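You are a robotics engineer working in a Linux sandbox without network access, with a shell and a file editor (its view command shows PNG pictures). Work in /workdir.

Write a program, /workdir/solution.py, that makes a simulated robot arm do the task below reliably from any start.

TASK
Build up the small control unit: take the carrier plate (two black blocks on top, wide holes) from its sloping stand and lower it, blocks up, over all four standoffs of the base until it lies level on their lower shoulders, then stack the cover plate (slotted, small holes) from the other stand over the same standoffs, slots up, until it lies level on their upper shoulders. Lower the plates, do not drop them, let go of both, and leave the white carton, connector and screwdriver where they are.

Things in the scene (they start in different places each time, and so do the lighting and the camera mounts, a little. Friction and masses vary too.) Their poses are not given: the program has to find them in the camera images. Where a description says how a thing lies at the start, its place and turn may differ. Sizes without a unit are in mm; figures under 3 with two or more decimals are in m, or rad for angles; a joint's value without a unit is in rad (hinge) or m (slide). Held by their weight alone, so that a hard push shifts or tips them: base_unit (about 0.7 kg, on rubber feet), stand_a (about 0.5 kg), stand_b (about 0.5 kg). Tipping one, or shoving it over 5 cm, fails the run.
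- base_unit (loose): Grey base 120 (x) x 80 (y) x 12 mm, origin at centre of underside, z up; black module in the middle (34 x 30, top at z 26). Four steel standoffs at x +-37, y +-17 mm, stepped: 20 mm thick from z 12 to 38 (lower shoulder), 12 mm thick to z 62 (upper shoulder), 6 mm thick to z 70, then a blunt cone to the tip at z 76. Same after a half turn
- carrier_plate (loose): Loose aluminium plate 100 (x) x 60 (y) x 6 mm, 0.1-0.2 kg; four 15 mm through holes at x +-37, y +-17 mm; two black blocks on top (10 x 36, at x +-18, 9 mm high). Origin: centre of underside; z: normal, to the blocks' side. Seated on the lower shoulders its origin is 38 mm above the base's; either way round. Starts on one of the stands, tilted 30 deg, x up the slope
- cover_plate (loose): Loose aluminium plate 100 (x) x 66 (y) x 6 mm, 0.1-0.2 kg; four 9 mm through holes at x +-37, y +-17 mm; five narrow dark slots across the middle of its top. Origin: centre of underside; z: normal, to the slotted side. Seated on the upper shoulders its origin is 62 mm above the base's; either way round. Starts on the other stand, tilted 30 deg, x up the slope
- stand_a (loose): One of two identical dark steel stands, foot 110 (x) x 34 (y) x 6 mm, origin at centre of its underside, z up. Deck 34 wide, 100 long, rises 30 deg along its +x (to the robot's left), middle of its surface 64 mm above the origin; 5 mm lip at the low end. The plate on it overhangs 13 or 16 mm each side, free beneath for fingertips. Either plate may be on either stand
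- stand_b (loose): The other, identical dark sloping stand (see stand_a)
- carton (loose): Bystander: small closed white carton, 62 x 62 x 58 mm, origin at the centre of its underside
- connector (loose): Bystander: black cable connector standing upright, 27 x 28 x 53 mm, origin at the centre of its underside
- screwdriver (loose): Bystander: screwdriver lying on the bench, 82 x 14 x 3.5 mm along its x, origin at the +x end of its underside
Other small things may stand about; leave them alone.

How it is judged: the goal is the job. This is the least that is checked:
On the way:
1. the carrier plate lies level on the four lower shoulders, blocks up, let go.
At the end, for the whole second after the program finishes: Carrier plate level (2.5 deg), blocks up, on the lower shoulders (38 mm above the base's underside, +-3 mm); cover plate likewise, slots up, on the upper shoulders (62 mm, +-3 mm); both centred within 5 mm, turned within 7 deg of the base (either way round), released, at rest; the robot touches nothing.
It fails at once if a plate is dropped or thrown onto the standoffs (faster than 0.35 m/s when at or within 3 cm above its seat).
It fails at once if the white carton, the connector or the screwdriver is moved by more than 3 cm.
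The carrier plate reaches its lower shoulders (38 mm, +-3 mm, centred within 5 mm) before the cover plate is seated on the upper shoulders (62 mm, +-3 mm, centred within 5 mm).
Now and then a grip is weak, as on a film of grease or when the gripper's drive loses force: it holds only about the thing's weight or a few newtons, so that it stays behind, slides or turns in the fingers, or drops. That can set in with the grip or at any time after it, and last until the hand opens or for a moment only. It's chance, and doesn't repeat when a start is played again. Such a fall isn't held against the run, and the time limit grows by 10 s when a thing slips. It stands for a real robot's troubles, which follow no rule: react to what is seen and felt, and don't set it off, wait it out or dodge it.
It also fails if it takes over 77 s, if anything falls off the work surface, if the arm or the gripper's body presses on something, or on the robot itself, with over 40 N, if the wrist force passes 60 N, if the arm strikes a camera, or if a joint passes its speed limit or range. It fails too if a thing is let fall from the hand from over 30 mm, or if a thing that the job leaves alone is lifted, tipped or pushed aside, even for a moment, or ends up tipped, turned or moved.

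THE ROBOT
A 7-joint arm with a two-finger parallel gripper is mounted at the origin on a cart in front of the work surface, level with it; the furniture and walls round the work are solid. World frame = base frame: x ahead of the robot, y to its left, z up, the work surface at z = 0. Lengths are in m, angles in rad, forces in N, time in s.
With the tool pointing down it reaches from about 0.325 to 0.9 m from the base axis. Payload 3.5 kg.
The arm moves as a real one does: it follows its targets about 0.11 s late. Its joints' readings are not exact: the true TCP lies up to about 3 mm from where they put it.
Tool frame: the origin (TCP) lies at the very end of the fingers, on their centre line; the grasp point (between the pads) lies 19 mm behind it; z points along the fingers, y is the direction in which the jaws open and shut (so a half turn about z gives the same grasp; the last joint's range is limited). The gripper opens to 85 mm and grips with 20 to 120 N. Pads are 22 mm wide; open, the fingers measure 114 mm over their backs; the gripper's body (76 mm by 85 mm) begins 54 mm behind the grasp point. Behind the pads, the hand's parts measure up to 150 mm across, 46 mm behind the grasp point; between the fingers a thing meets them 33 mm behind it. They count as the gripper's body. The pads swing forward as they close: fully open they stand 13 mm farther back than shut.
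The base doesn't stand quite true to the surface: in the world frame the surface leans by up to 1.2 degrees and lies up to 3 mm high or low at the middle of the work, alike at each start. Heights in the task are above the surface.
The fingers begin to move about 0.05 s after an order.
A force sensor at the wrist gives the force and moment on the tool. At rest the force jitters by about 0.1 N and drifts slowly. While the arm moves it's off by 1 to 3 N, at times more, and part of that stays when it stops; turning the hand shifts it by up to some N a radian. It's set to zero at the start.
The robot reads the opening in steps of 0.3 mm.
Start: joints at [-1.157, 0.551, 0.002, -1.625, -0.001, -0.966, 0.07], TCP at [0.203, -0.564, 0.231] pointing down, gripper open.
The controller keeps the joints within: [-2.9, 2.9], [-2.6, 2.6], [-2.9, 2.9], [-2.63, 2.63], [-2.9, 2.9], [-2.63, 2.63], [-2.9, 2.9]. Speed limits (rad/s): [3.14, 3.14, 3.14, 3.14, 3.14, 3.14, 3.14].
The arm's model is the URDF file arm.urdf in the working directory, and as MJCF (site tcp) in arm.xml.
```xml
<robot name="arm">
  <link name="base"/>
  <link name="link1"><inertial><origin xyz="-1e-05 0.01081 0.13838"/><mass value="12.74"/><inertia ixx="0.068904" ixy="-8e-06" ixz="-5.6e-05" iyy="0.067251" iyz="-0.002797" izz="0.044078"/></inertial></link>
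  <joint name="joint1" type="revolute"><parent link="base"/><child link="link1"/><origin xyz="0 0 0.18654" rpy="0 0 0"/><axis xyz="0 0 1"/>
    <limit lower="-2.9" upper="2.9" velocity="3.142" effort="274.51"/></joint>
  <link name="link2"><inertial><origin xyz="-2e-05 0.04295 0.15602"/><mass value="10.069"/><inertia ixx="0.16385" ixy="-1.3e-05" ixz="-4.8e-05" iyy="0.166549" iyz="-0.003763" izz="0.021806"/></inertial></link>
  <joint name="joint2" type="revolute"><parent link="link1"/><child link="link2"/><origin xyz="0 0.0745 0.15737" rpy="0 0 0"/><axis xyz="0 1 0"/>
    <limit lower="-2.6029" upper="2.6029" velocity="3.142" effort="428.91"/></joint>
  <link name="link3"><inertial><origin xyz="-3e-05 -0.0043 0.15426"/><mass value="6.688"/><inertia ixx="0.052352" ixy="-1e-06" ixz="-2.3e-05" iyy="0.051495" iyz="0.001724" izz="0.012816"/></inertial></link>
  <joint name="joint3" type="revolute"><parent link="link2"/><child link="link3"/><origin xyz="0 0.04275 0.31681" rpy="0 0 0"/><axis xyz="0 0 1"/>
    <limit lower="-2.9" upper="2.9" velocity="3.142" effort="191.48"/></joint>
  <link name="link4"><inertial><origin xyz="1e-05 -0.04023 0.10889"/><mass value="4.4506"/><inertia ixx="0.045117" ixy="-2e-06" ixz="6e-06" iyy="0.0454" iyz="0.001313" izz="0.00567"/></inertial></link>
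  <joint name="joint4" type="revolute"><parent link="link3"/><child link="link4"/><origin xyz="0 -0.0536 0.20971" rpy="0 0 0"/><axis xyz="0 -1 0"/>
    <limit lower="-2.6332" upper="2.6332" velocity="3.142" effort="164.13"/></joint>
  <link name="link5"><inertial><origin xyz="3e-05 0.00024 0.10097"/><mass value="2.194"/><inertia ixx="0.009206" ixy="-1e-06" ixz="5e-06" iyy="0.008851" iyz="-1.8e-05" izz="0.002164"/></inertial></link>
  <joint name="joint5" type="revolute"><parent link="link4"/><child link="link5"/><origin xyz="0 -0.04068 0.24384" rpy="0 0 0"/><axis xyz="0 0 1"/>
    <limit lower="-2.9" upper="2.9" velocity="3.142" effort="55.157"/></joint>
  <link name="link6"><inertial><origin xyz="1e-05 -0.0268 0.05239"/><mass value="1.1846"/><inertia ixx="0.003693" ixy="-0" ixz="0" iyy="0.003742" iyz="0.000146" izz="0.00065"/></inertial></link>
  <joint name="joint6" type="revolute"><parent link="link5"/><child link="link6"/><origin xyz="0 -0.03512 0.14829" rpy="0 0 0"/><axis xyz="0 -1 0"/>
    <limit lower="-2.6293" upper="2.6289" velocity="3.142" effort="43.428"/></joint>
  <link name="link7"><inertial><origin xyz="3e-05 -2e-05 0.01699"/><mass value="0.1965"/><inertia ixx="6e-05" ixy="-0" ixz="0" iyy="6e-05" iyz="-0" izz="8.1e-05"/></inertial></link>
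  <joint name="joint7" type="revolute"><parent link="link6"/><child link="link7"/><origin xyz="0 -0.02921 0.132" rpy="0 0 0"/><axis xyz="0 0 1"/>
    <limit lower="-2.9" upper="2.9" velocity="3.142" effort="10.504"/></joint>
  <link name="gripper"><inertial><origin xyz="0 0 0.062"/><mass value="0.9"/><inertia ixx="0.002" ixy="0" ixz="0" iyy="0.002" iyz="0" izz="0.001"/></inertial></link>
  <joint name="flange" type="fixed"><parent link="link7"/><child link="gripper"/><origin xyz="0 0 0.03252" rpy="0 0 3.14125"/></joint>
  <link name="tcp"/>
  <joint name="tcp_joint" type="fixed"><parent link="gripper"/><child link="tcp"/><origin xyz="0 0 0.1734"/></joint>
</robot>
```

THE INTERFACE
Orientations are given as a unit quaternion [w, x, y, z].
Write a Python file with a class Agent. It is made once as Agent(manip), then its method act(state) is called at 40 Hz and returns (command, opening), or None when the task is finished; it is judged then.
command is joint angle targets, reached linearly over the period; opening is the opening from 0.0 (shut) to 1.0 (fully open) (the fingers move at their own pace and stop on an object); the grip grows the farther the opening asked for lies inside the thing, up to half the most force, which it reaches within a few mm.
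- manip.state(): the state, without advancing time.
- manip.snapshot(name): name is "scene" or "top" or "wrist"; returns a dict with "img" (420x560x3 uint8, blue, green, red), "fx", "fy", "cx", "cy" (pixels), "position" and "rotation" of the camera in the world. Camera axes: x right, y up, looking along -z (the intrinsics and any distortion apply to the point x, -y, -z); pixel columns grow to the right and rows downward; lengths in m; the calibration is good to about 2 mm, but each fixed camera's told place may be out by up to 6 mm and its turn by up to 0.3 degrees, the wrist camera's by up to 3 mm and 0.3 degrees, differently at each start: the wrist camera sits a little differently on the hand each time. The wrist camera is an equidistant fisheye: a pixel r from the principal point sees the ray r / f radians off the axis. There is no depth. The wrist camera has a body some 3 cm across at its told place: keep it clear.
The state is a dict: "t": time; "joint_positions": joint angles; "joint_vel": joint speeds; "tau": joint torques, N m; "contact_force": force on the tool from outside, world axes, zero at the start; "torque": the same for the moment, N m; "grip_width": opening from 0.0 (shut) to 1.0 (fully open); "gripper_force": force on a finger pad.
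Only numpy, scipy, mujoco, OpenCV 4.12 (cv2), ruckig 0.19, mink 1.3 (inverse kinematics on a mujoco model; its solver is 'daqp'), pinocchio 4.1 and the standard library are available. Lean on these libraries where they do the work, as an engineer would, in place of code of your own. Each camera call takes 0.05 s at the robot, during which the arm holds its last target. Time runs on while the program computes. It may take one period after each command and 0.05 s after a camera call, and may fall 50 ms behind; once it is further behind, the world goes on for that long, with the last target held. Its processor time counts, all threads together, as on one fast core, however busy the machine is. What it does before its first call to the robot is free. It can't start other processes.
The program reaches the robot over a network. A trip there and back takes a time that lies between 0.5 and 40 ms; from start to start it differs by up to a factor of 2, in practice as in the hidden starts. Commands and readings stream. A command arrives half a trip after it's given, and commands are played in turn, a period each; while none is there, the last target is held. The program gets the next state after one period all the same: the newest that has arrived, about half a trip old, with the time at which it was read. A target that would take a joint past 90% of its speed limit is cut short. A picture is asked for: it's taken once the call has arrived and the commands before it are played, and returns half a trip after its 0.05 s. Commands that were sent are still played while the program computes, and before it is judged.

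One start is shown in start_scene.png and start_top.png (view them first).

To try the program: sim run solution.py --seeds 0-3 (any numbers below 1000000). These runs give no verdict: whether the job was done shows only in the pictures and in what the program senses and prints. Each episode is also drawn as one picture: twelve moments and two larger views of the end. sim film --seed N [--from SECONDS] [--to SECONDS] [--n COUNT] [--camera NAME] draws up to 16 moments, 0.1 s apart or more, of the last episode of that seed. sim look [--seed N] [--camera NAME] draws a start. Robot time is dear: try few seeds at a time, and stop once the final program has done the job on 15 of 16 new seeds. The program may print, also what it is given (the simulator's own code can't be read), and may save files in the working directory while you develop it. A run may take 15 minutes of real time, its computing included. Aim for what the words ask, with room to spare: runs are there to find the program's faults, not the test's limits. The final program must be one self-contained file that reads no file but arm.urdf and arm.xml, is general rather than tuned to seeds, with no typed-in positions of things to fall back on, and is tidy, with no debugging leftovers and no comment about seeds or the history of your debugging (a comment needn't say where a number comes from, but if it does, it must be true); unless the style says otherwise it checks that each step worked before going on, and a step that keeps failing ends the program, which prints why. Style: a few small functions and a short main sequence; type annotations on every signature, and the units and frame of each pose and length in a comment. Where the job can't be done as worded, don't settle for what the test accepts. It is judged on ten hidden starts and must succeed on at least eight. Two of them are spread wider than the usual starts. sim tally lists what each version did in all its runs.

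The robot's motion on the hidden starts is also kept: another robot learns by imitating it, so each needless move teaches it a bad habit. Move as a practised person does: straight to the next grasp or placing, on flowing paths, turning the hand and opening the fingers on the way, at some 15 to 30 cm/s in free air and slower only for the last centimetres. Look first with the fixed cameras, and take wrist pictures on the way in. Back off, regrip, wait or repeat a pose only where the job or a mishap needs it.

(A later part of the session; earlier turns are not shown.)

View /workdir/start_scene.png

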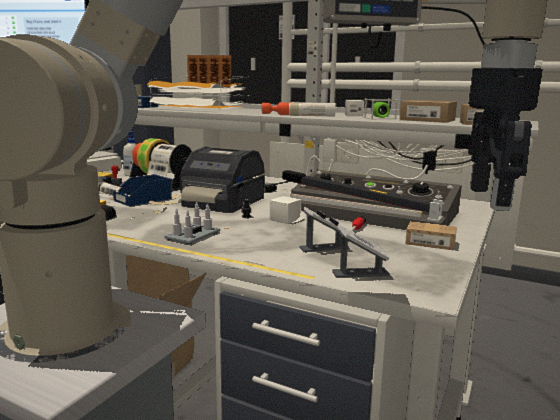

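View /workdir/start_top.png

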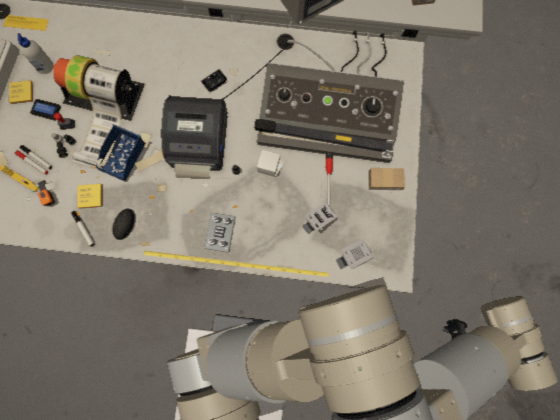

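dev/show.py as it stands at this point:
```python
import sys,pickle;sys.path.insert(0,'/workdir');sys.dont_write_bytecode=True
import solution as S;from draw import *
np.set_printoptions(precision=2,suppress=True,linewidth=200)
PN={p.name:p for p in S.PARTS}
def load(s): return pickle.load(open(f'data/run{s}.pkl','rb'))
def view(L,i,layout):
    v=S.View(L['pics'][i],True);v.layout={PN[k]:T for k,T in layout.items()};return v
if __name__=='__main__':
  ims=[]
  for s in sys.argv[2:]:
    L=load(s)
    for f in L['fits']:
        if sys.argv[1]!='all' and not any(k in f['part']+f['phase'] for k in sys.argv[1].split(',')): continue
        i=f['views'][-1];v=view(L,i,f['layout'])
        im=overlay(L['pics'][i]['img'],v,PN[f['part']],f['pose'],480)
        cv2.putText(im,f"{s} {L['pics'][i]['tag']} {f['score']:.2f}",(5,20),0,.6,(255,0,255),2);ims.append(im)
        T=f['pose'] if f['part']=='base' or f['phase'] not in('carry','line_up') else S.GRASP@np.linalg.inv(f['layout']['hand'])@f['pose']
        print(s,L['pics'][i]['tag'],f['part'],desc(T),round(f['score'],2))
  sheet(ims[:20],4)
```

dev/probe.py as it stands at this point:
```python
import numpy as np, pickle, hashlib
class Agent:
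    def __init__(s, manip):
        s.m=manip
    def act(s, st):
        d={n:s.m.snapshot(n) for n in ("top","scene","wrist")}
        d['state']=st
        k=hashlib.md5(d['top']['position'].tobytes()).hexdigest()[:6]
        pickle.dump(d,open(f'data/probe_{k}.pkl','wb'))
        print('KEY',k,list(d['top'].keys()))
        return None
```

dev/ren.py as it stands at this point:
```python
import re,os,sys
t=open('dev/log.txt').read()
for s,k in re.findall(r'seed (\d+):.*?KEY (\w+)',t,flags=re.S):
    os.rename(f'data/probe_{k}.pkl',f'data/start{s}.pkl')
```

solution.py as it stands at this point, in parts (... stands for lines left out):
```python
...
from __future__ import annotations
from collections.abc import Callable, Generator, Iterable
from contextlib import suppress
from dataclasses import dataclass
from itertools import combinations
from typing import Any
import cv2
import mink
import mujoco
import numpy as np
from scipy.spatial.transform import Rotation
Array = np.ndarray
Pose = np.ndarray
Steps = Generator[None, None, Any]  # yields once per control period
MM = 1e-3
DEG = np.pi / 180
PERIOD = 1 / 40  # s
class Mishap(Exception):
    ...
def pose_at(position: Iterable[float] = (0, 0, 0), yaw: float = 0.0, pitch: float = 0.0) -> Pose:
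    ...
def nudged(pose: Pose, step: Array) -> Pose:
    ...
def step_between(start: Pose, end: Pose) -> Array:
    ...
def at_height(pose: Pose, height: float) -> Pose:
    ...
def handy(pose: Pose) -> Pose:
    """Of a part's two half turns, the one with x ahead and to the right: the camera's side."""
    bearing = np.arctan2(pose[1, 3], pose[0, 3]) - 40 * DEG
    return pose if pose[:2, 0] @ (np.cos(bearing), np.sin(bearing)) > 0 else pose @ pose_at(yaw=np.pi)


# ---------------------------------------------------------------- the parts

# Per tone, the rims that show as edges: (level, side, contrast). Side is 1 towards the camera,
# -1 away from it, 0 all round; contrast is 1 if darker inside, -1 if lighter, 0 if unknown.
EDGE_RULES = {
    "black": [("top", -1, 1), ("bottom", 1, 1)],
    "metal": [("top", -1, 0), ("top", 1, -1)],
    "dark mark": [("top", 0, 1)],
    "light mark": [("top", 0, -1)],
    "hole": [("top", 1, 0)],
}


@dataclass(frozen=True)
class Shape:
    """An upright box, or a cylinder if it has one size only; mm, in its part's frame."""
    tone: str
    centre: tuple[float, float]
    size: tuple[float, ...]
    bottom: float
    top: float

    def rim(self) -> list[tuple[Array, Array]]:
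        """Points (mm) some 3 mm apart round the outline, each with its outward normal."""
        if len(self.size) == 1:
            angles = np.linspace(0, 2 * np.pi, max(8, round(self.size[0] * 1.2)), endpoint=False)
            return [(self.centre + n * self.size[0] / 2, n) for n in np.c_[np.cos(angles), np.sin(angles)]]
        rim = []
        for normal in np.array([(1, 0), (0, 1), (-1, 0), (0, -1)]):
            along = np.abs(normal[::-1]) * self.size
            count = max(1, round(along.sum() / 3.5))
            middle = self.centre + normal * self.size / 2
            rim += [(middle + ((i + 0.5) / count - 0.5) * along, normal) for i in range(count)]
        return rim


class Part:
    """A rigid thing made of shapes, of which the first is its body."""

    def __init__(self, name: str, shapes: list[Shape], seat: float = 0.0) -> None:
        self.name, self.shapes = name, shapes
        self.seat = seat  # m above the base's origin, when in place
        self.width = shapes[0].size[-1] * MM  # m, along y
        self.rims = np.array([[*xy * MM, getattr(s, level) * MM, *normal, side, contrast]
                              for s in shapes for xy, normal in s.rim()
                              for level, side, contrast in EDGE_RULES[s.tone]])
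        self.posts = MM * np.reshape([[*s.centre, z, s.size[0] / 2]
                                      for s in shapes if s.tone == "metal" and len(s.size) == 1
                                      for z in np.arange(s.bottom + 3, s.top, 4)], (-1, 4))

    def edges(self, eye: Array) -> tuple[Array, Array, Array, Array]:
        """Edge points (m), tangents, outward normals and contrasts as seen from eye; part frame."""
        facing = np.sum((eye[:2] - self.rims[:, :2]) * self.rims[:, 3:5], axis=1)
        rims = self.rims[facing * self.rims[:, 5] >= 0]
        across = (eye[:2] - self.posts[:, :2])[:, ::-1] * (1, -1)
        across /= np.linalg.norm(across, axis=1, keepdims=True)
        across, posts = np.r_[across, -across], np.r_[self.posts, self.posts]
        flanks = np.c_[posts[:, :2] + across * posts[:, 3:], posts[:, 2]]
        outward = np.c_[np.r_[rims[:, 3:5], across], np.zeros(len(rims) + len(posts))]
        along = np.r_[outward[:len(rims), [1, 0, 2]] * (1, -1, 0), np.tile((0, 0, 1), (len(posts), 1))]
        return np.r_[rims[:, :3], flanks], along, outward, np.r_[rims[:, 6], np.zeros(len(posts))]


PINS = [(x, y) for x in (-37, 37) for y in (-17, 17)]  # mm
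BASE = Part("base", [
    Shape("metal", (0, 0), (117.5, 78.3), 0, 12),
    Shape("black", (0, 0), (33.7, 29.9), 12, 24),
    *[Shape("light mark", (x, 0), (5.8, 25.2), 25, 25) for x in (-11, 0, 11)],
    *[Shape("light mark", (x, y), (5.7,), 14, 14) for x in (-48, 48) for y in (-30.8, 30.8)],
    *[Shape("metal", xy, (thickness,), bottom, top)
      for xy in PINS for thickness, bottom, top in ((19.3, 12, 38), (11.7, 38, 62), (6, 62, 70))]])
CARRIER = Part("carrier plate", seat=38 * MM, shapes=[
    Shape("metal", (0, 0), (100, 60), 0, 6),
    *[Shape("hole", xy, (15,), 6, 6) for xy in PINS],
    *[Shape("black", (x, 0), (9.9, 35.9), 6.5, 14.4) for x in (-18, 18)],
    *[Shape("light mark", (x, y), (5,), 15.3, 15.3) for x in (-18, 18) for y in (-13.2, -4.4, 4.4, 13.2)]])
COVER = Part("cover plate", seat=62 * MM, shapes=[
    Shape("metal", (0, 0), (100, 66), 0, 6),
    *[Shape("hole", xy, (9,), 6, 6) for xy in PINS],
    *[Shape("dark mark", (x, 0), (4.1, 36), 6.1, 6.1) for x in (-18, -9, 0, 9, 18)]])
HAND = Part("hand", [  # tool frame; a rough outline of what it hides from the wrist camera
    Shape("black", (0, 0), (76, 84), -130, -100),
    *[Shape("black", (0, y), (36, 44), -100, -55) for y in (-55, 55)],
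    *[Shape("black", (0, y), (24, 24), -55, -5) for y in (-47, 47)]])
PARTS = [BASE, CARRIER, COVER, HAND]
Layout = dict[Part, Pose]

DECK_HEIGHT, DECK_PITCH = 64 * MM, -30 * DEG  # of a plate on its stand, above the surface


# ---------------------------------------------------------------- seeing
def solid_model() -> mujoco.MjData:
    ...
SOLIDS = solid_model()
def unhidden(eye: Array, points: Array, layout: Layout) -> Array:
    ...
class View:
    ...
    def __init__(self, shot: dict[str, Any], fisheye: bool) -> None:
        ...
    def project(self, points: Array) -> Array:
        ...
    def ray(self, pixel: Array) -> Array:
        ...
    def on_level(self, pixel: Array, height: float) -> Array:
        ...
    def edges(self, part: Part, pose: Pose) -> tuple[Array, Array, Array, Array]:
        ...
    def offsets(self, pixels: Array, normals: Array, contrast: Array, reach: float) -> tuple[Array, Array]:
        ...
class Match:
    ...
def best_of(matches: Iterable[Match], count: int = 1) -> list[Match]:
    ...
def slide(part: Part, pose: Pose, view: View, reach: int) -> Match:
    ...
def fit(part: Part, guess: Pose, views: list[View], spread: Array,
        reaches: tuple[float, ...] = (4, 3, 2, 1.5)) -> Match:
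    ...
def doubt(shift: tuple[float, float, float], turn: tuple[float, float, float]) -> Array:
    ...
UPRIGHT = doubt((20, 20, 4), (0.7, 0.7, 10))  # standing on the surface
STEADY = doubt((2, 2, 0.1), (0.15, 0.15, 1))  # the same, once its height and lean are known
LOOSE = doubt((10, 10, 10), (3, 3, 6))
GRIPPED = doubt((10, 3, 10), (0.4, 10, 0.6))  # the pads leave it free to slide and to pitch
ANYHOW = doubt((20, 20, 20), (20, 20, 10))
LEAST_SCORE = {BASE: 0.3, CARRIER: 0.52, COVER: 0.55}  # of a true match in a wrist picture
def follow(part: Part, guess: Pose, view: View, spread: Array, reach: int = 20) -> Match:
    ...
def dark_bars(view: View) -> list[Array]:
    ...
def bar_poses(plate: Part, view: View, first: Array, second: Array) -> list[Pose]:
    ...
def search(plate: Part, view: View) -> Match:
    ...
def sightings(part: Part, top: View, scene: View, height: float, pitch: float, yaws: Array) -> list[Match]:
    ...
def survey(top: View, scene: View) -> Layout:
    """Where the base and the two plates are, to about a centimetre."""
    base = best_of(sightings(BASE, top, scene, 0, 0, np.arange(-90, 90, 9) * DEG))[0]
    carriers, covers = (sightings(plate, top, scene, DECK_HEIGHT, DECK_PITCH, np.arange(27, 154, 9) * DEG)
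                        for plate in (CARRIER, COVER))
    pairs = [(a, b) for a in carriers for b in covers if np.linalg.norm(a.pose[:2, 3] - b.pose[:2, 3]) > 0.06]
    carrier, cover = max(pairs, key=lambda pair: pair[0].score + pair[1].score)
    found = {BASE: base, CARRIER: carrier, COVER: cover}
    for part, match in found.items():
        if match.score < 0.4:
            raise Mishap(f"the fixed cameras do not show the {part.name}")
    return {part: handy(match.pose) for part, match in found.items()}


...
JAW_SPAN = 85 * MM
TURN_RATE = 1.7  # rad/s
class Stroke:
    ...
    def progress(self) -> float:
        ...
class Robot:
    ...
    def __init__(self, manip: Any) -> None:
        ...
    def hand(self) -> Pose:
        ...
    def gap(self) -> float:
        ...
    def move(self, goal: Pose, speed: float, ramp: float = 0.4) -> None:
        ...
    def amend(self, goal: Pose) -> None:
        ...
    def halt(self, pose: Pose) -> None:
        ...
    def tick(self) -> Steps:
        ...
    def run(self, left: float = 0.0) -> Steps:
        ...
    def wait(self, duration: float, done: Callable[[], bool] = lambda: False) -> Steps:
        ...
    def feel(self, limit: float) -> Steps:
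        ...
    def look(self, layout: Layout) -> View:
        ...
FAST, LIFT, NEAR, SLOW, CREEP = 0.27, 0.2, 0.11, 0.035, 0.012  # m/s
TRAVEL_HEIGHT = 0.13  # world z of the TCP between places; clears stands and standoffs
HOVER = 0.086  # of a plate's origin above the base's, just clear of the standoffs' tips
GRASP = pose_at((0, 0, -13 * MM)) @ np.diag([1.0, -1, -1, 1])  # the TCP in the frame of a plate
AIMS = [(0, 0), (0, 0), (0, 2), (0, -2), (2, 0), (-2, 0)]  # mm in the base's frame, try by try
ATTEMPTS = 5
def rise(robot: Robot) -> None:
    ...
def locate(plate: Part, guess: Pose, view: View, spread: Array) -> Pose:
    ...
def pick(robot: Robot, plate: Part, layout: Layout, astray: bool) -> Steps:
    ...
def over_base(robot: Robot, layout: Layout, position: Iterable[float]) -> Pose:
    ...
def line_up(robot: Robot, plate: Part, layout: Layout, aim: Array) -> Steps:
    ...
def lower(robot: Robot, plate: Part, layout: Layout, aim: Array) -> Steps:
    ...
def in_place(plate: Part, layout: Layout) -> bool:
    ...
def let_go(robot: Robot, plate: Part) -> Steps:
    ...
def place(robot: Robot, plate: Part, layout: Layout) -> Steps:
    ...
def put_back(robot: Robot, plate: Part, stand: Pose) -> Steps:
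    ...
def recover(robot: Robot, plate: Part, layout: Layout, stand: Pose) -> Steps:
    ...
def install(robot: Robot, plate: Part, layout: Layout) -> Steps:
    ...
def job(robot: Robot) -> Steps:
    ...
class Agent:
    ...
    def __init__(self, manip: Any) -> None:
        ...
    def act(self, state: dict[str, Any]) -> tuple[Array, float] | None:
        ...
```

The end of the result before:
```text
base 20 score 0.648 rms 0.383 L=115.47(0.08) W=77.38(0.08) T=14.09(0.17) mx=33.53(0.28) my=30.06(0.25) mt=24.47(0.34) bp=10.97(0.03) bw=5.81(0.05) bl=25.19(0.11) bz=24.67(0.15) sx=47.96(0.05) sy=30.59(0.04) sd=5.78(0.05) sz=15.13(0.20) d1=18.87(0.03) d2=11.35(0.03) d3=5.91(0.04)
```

```bash
cd /workdir; cat > dev/ev.py <<'E'
from show import *
Shape,Part,PINS=S.Shape,S.Part,S.PINS
S.EDGE_RULES['none']=[];S.EDGE_RULES['crease']=[("top",1,-1)];S.EDGE_RULES['sil']=[("top",-1,0)]
def base(p,tone='metal',extra=[]): return Part('base',[Shape(tone,(0,0),(p['L'],p['W']),0,p['T']),*extra,Shape("black",(0,0),(p['mx'],p['my']),12,p['mt']),
  *[Shape("light mark",(x*p['bp'],0),(p['bw'],p['bl']),p['bz'],p['bz']) for x in(-1,0,1)],
  *[Shape("light mark",(x*p['sx'],y*p['sy']),(p['sd'],),p['sz'],p['sz']) for x in(-1,1) for y in(-1,1)],
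  *[Shape("metal",xy,(d,),b,t) for xy in PINS for d,b,t in((p['d1'],12,38),(p['d2'],38,62),(p['d3'],62,70))]])
a=dict(L=117.5,W=78.3,T=12,mx=33.7,my=29.9,mt=24,bp=11,bw=5.8,bl=25.2,bz=25,sx=48,sy=30.8,sd=5.7,sz=14,d1=19.3,d2=11.7,d3=6)
b=dict(a,L=115.5,W=77.4,T=14,mt=24.5,bz=24.7,sy=30.6,sz=15,d1=18.9,d2=11.4)
c=dict(a,L=116.5,W=77.8,T=12,sy=30.6,d1=19,d2=11.4)
truth={2:(-.04,-.07),3:(-.19,.1),4:(.03,.28),5:(-.22,.6)}
for nm,part in(('a',base(a)),('b',base(b)),('c',base(c)),('a no outline',base(a,'none')),('c no outline',base(c,'none'))):
    S.PARTS[0]=part;S.SOLIDS=S.solid_model();Z=[];D=[];E=[];TT=[]
    for sd in range(2,12):
        L=load(sd);F=L['fits'];k=[i for i,f in enumerate(F) if f['phase']=='let_go'][0];C=F[k]['pose'];z=C[2,3]-.038
        fs=[f for f in F[:k] if f['part']=='base'];vs=[view(L,f['views'][-1],f['layout']) for f in fs];g=fs[1]['pose'].copy();g[:3,:3]=S.pose_at(yaw=np.arctan2(g[1,0],g[0,0]))[:3,:3]
        A=S.fit(part,g,vs[:1],S.UPRIGHT).pose;J=S.fit(part,A,vs,S.UPRIGHT).pose
        Z.append((J[2,3]-z)*1e3);d=(np.linalg.inv(fs[1]['pose'])@J@[0,0,.062,1])[:2]*1e3;D.append(d);TT.append(np.degrees(J[:2,2]))
        if sd in truth:E.append(d-truth[sd])
    print(nm,'z',np.array(Z),'\n  d',np.mean(D,0),np.std(D,0),'err',np.ravel(E),'tilt',np.mean(TT,0),np.std(TT,0))
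E
python dev/ev.py
```

```text
a z [-2.41 -1.08 -0.52 -1.18 -2.88 -1.04 -3.24 -0.51 -0.51 -1.79] 
  d [0.   0.01] [0.01 0.01] err [ 0.04  0.08  0.2  -0.12 -0.04 -0.26  0.22 -0.58] tilt [-0.26 -0.82] [0.28 0.25]
b z [-2.18  0.14  0.55 -0.31 -0.77 -1.13 -1.22 -1.42 -0.09 -1.72] 
  d [ 0.09 -0.2 ] [0.07 0.18] err [ 0.1  -0.23  0.4  -0.51  0.05 -0.39  0.3  -0.8 ] tilt [-0.43 -0.37] [0.33 0.33]
c z [-1.56 -0.92 -1.   -1.22 -1.12 -1.58 -1.48 -1.79 -0.36 -1.9 ] 
  d [ 0.05 -0.16] [0.09 0.19] err [ 0.18 -0.37  0.25 -0.24 -0.16 -0.2   0.18 -0.64] tilt [-0.31 -1.04] [0.2  0.16]
a no outline z [-0.13 -0.7  -0.63 -1.34 -0.83 -0.8  -0.81 -0.79 -0.43 -1.14] 
  d [ 0.04 -0.13] [0.09 0.22] err [ 0.25 -0.41  0.29 -0.21 -0.08 -0.17  0.15 -0.53] tilt [-0.48 -0.56] [0.2 0.1]
c no outline z [-0.04 -0.73 -0.68 -1.34 -0.45 -0.38 -0.34 -0.23  0.22 -1.05] 
  d [ 0.09 -0.25] [0.12 0.22] err [ 0.34 -0.46  0.25 -0.23 -0.13 -0.21  0.1  -0.57] tilt [-0.48 -0.6 ] [0.19 0.09]
```

```bash
cd /workdir; python - <<'E'
s=open('dev/ev.py').read()
i=s.index("for nm,part in");j=s.index("    S.PARTS[0]")
s=s[:i]+"for nm,part in [('sil %s'%(x,),base(dict(c,L=x[0],W=x[1],T=x[2],d1=19.2,d2=11.6),'sil')) for x in((117.5,78.3,12),(119,79,11),(120,80,10))]+[('cre %s'%(x,),base(dict(c,L=x[0],W=x[1],T=x[2],d1=19.2,d2=11.6),'crease')) for x in((116,77,12),(117,77,12),(118,78,11))]:\n"+s[j:]
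open('dev/ev2.py','w').write(s)
E
python dev/ev2.py
```

```text
sil (117.5, 78.3, 12) z [-2.3  -0.17  1.02 -0.19 -0.66  0.09 -0.52  0.08  0.11 -1.23] 
  d [ 0.11 -0.3 ] [0.06 0.13] err [ 0.07 -0.08  0.36 -0.41  0.16 -0.54  0.33 -0.94] tilt [-0.47 -0.6 ] [0.24 0.22]
sil (119, 79, 11) z [ 1.45  0.21  1.05 -0.29  0.01  0.9   0.4   1.1   0.68 -0.4 ] 
  d [ 0.16 -0.46] [0.11 0.19] err [ 0.46 -0.7   0.4  -0.54  0.15 -0.52  0.27 -0.92] tilt [-0.64 -0.48] [0.23 0.16]
sil (120, 80, 10) z [ 0.6  -0.2   0.26 -0.72  0.34  0.14  0.04  0.05  0.37 -0.71] 
  d [ 0.11 -0.36] [0.09 0.2 ] err [ 0.35 -0.57  0.34 -0.41  0.03 -0.42  0.19 -0.81] tilt [-0.6  -0.55] [0.22 0.16]
cre (116, 77, 12) z [-0.28 -0.76 -0.69 -1.34 -0.88 -0.99 -0.96 -1.66 -0.6  -1.24] 
  d [ 0.04 -0.14] [0.08 0.27] err [ 0.22 -0.58  0.25 -0.19 -0.08 -0.12  0.16 -0.54] tilt [-0.46 -0.68] [0.21 0.11]
cre (117, 77, 12) z [ 0.05 -0.77 -0.87 -1.42 -1.22 -1.25 -1.48 -1.38 -1.11 -1.47] 
  d [ 0.04 -0.08] [0.09 0.25] err [ 0.3  -0.48  0.24 -0.19 -0.07  0.01  0.17 -0.51] tilt [-0.31 -0.7 ] [0.21 0.15]
cre (118, 78, 11) z [-1.43 -0.73 -0.63 -1.32 -0.86 -0.8  -1.15 -0.59 -0.17 -1.27] 
  d [ 0.04 -0.11] [0.08 0.16] err [ 0.19  0.01  0.26 -0.22 -0.09 -0.18  0.13 -0.57] tilt [-0.4  -0.73] [0.21 0.19]
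```

```bash
cd /workdir; python - <<'E'
s=open('solution.py').read()
def R(a,b):
    global s
    assert a in s,a
    s=s.replace(a,b)
R('''    "dark mark":''','''    "rounded": [("top", 1, -1)],
    "dark mark":''')
R('Shape("metal", (0, 0), (117.5, 78.3), 0, 12)','Shape("rounded", (0, 0), (118, 78), 0, 11)')
R("(-30.8, 30.8)","(-30.6, 30.6)");R("((19.3, 12, 38), (11.7, 38, 62)","((19.2, 12, 38), (11.6, 38, 62)")
R('''CARRIER = Part(''','''BASE_FROM_AFAR = Part("base", [Shape("metal", (0, 0), (120, 80), 0, 11), *BASE.shapes[1:]])
CARRIER = Part(''')
R("PARTS = [BASE, ","PARTS = [BASE, BASE_FROM_AFAR, ")
R("sightings(BASE, ","sightings(BASE_FROM_AFAR, ")
open('solution.py','w').write(s)
E
sim run dev/probe.py --seeds 100-123 > dev/log.txt; python dev/ren.py
cat > dev/sv.py <<'E'
from show import *
import glob,re,time
D=S.DEG
if len(sys.argv)>1: exec(sys.argv[1])
ims=[];mm=[]
for fn in sorted(glob.glob('data/start*.pkl')):
    d=pickle.load(open(fn,'rb'));top,sc=S.View(d['top'],False),S.View(d['scene'],False)
    rec=[];o=S.sightings
    def si(*a): r=o(*a);rec.append(r);return r
    S.sightings=si;t=time.process_time();lay=S.survey(top,sc);t=time.process_time()-t;S.sightings=o
    out=[]
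    near=lambda m,p:np.linalg.norm(m.pose[:2,3]-lay[p][:2,3])<.03
    best=lambda ms:max([m.score for m in ms]+[0])
    b,c,v=rec
    row=[best(m for m in b if near(m,S.BASE)),best(m for m in b if not near(m,S.BASE)),sum(near(m,S.BASE) for m in b)]
    for ms,p,q in((c,S.CARRIER,S.COVER),(v,S.COVER,S.CARRIER)): row+=[best(m for m in ms if near(m,p)),best(m for m in ms if near(m,q)),best(m for m in ms if not near(m,p) and not near(m,q))]
    mm.append(row)
    print(fn[10:-4],np.array(row),round(t,2),*[f"({T[0,3]:.2f} {T[1,3]:.2f} {np.degrees(np.arctan2(T[1,0],T[0,0])):.0f})" for T in lay.values()],np.linalg.norm((lay[S.CARRIER]-lay[S.COVER])[:2,3]).round(3))
    for p,T in lay.items(): ims.append(overlay(d['top']['img'],top,S.BASE_FROM_AFAR if p is S.BASE else p,T,150,1))
print(np.min(mm,0),np.max(mm,0));sheet(ims,12)
E
python dev/sv.py
```

View /workdir/dev/a.png

```text
0 [0.68 0.42 3.   0.99 0.78 0.45 1.17 0.62 0.43] 1.09 (0.59 0.07 -26) (0.46 -0.30 -71) (0.55 -0.13 -97) 0.186
1 [0.64 0.33 2.   1.02 0.   0.44 1.17 0.62 0.48] 1.03 (0.56 0.22 22) (0.58 -0.33 -79) (0.51 -0.04 -75) 0.293
100 [0.7  0.29 2.   0.94 0.82 0.43 1.24 0.67 0.47] 1.02 (0.47 0.16 -28) (0.54 -0.19 -41) (0.54 -0.39 -98) 0.2
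101 [0.69 0.36 1.   1.   0.82 0.45 1.31 0.75 0.45] 1.04 (0.42 0.08 8) (0.51 -0.36 -96) (0.47 -0.16 -91) 0.203
102 [0.69 0.32 4.   0.92 0.75 0.5  1.1  0.64 0.39] 1.03 (0.42 0.19 -14) (0.57 -0.30 -78) (0.41 -0.19 -102) 0.192
103 [0.71 0.33 2.   0.91 0.64 0.43 0.82 0.69 0.42] 1.04 (0.51 0.17 17) (0.53 -0.01 -68) (0.42 -0.41 -52) 0.415
104 [0.66 0.31 3.   1.03 0.64 0.42 0.82 0.74 0.43] 1.03 (0.49 0.15 -24) (0.38 -0.21 -102) (0.47 -0.37 -57) 0.18
105 [0.72 0.27 4.   0.88 0.65 0.45 0.88 0.61 0.43] 1.04 (0.52 0.31 -4) (0.45 -0.32 -88) (0.53 -0.11 -58) 0.23
106 [0.73 0.33 3.   0.81 0.76 0.42 1.26 0.59 0.42] 1.06 (0.56 0.17 -1) (0.63 -0.19 -82) (0.46 -0.32 -95) 0.213
107 [0.73 0.35 3.   0.93 0.86 0.41 1.26 0.5  0.38] 1.07 (0.53 0.16 11) (0.44 -0.36 -70) (0.49 -0.17 -96) 0.199
108 [0.77 0.28 5.   1.03 0.8  0.41 1.29 0.64 0.38] 1.03 (0.54 0.07 -7) (0.45 -0.43 -77) (0.45 -0.12 -84) 0.309
109 [0.79 0.3  1.   0.97 0.65 0.48 0.96 0.6  0.45] 1.03 (0.45 0.17 -9) (0.45 -0.25 -71) (0.55 -0.44 -68) 0.208
110 [0.65 0.34 2.   0.68 0.   0.39 0.83 0.   0.71] 1.03 (0.42 0.16 2) (0.54 -0.15 -57) (0.39 -0.24 -67) 0.179
111 [0.73 0.35 3.   0.72 0.52 0.4  0.9  0.   0.43] 1.02 (0.47 0.13 9) (0.58 -0.22 -47) (0.43 -0.27 -78) 0.165
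112 [0.64 0.3  2.   0.91 0.52 0.47 1.04 0.76 0.53] 1.04 (0.45 0.26 -26) (0.55 0.01 -42) (0.54 -0.38 -50) 0.383
113 [0.73 0.25 3.   1.08 0.81 0.4  1.3  0.58 0.58] 1.03 (0.47 0.15 6) (0.41 -0.41 -100) (0.45 -0.09 -90) 0.318
114 [0.71 0.32 1.   0.85 0.72 0.41 1.21 0.   0.42] 1.05 (0.45 0.08 10) (0.38 -0.23 -73) (0.49 -0.31 -87) 0.135
115 [0.65 0.31 3.   0.99 0.84 0.38 1.25 0.7  0.48] 1.03 (0.51 0.08 14) (0.43 -0.30 -87) (0.48 -0.16 -94) 0.145
116 [0.73 0.31 2.   0.91 0.72 0.45 1.22 0.   0.39] 1.02 (0.45 0.13 25) (0.41 -0.39 -70) (0.43 -0.05 -73) 0.341
Traceback (most recent call last):
  File "/workdir/dev/sv.py", line 10, in <module>
    S.sightings=si;t=time.process_time();lay=S.survey(top,sc);t=time.process_time()-t;S.sightings=o
                                             ~~~~~~~~^^^^^^^^
  File "/workdir/solution.py", line 395, in survey
    raise Mishap(f"the fixed cameras do not show the {part.name}")
solution.Mishap: the fixed cameras do not show the base
```

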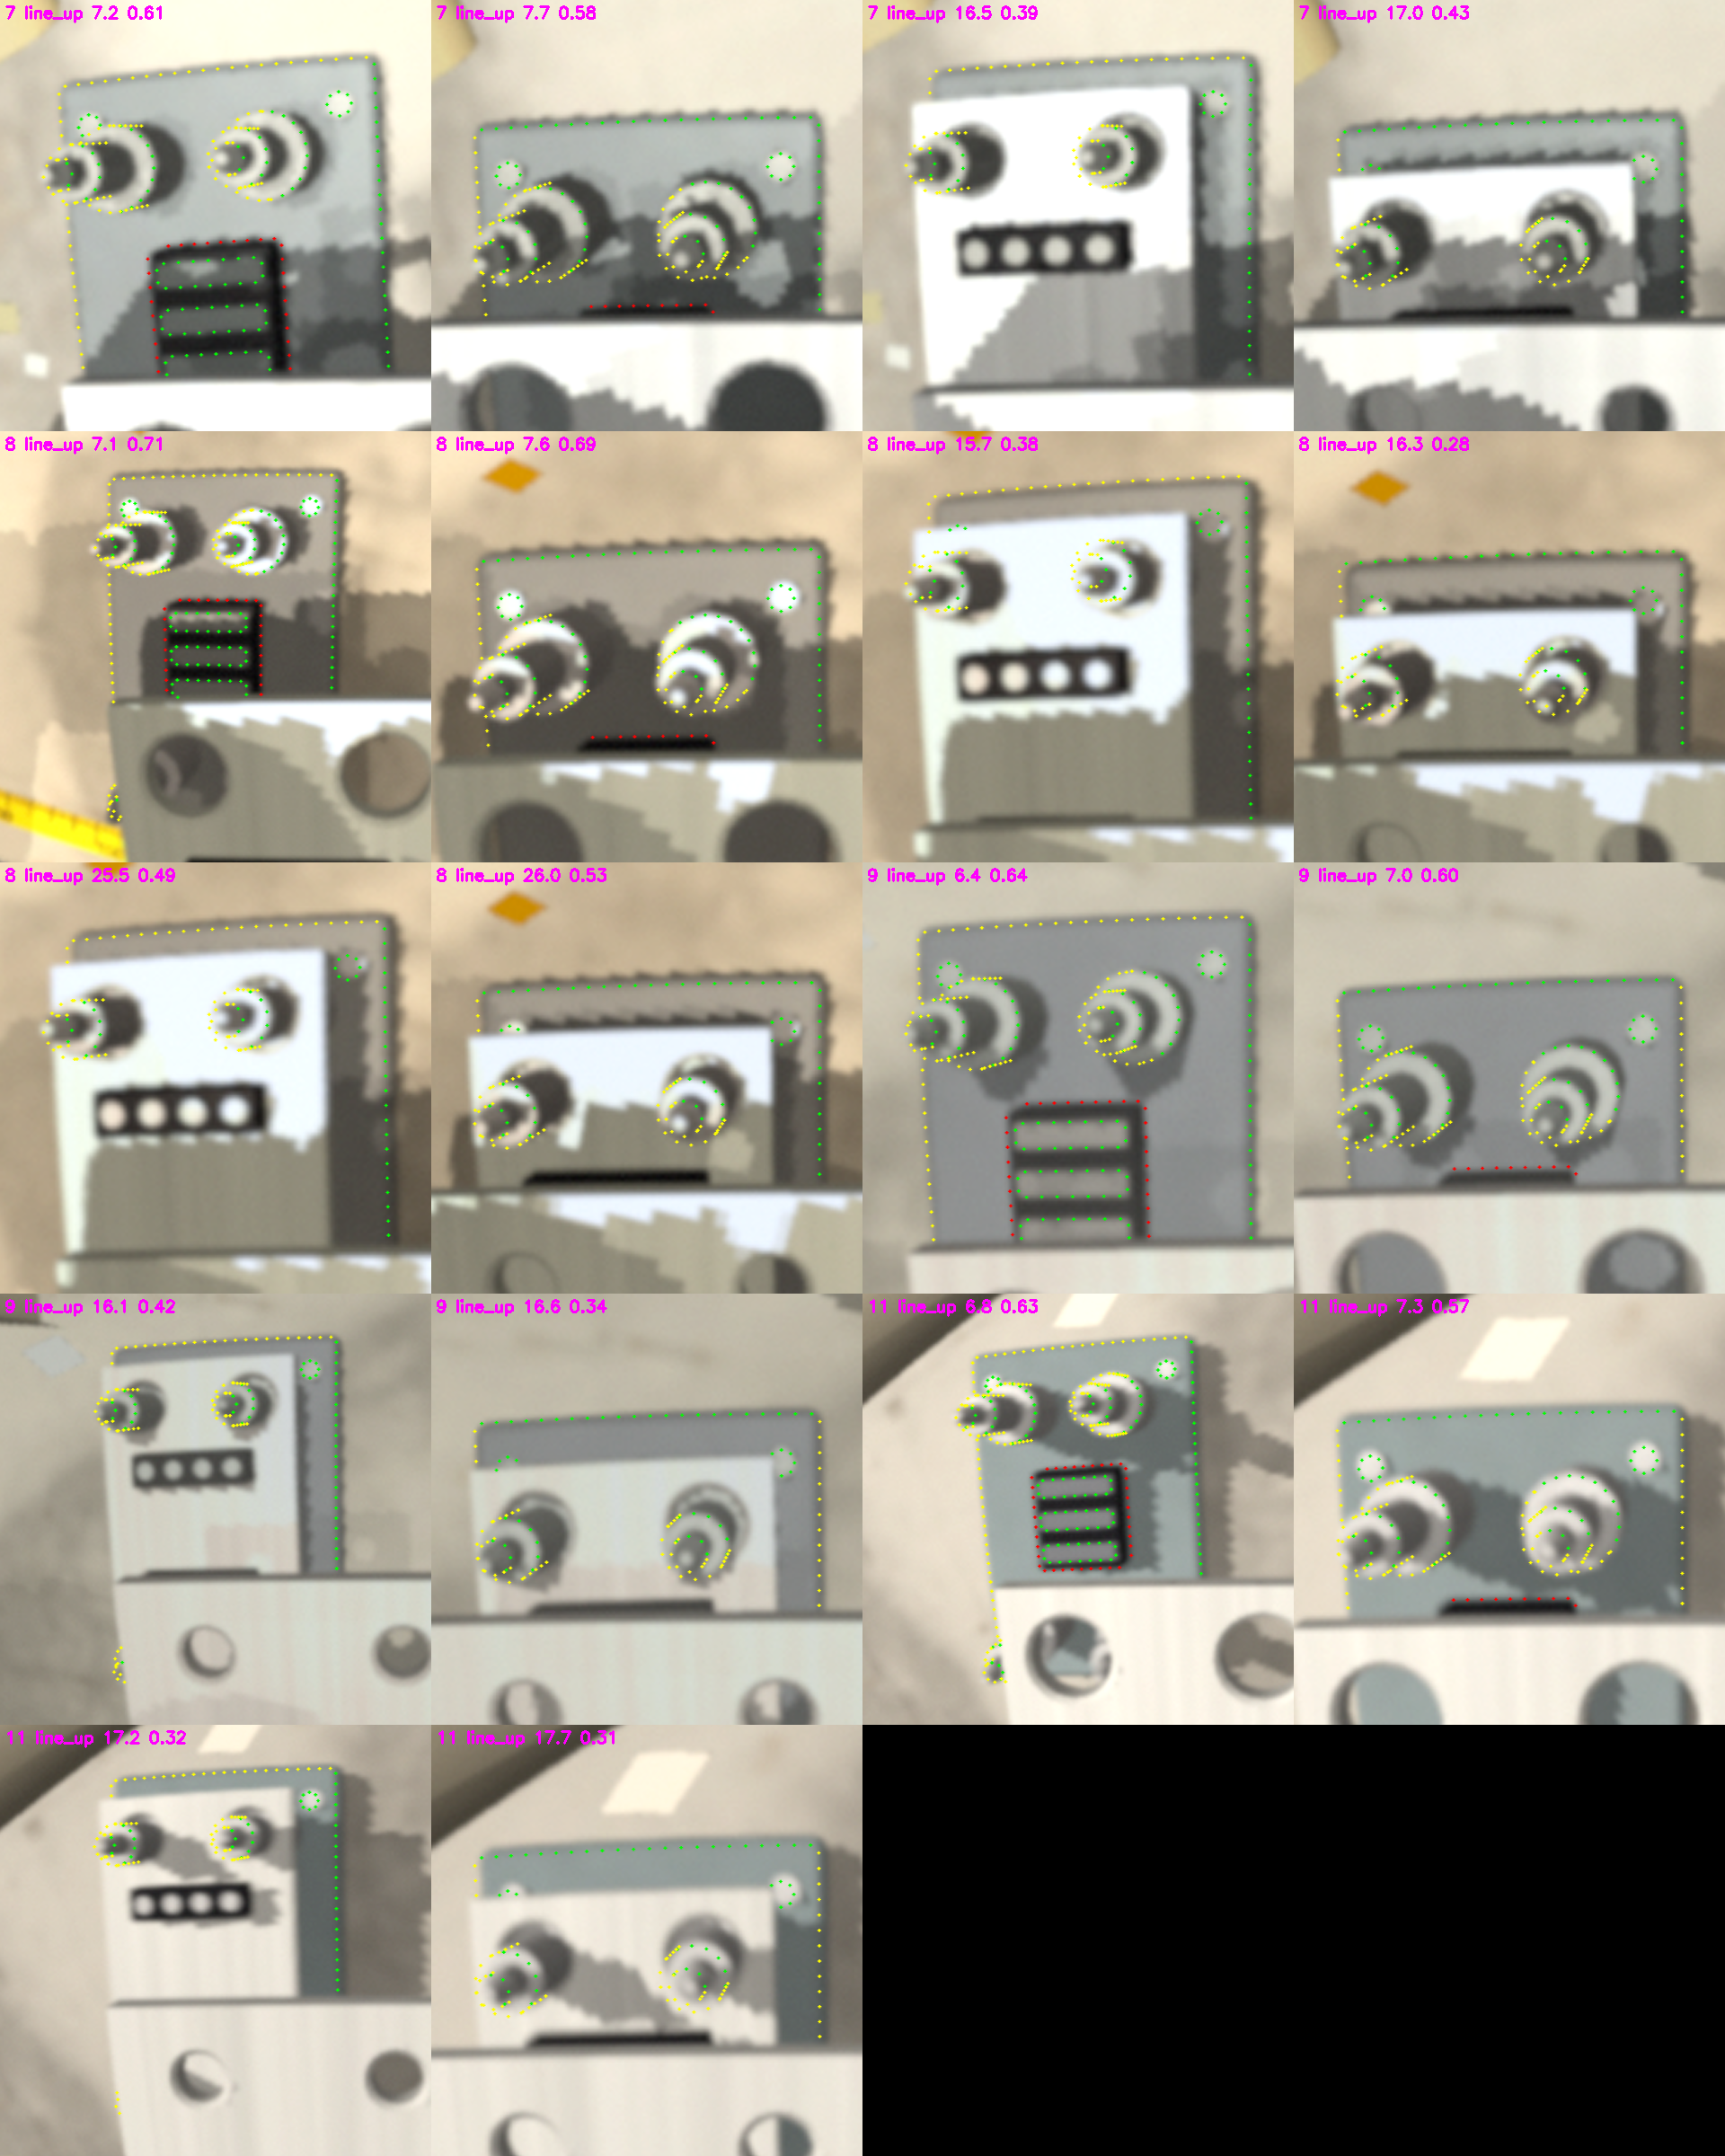

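```bash
cd /workdir; cat > dev/s1.py <<'E'
from show import *
import glob,time
D=S.DEG;Shape=S.Shape;B=S.BASE.shapes
V={'cur':S.BASE_FROM_AFAR.shapes,
 'dark+all':[Shape('dark mark',(0,0),(120,80),0,9),*B[1:]],
 'dark+mod':[Shape('dark mark',(0,0),(120,80),0,9),B[1]],
 'dark+mod+bars':[Shape('dark mark',(0,0),(120,80),0,9),*B[1:5]],
 'black+mod+bars':[Shape('black',(0,0),(120,80),0,11),*B[1:5]],
 'hole+mod+bars':[Shape('any',(0,0),(120,80),0,9),*B[1:5]]}
S.EDGE_RULES['any']=[('top',0,0)]
data=[]
for fn in sorted(glob.glob('data/start*.pkl')):
    d=pickle.load(open(fn,'rb'));data.append((fn,S.View(d['top'],False),S.View(d['scene'],False)))
truth={}
for fn,top,sc in data:
    r=[]
    for x in(.45,.55):
      for y in(.05,.15,.25,.35): r+=S.best_of((S.slide(S.BASE_FROM_AFAR,S.pose_at((x,y,0),a*D),top,20) for a in range(-36,37,6)),2)
    r=[S.fit(S.BASE_FROM_AFAR,m.pose,[top],S.doubt((20,20,3),(.3,.3,10)),(2,1.5,1.5)) for m in r]
    truth[fn]=S.best_of(S.Match(m.pose,m.score+S.slide(S.BASE_FROM_AFAR,m.pose,sc,6).score) for m in r)[0]
print([round(m.score,2) for m in truth.values()])
for k,sh in V.items():
    part=S.Part('b',sh);S.PARTS[1]=part;S.SOLIDS=S.solid_model();o=[]
    for fn,top,sc in data:
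        r=[S.slide(part,S.pose_at((.55,y,0),a*D),top,62) for y in(-.45,-.15,.15,.45) for a in range(-90,90,9)]
        n=[np.linalg.norm((m.pose-truth[fn].pose)[:2,3])<.015 for m in r]
        o.append((max([m.score for m,x in zip(r,n) if x]+[0]),max(m.score for m,x in zip(r,n) if not x)))
    o=np.array(o);print(k,o.mean(0),np.sort(o[:,0]/o[:,1])[:12])
E
python dev/s1.py
```

```text
[0.67, 0.64, 0.67, 0.72, 0.69, 0.73, 0.68, 0.7, 0.73, 0.71, 0.77, 0.8, 0.62, 0.73, 0.71, 0.76, 0.73, 0.67, 0.73, 0.72, 0.72, 0.82, 0.8, 0.72, 0.74, 0.66, 0.65, 0.81, 0.71, 0.84, 0.78, 0.77]
cur [0.19 0.2 ] [0.   0.   0.   0.75 0.78 0.79 0.82 0.86 0.87 0.95 0.98 0.99]
dark+all [0.23 0.21] [0.   0.62 0.83 0.84 0.84 0.88 0.9  0.91 0.91 0.98 0.98 0.99]
dark+mod [0.4  0.52] [0.   0.   0.   0.   0.63 0.64 0.68 0.69 0.74 0.74 0.74 0.75]
dark+mod+bars [0.4  0.37] [0.64 0.67 0.68 0.71 0.76 0.81 0.87 0.9  0.91 0.93 0.96 0.96]
black+mod+bars [0.45 0.38] [0.66 0.68 0.73 0.83 0.85 0.9  0.91 0.98 1.01 1.04 1.09 1.11]
hole+mod+bars [0.44 0.31] [1.08 1.09 1.13 1.14 1.19 1.2  1.27 1.27 1.29 1.3  1.34 1.34]
```

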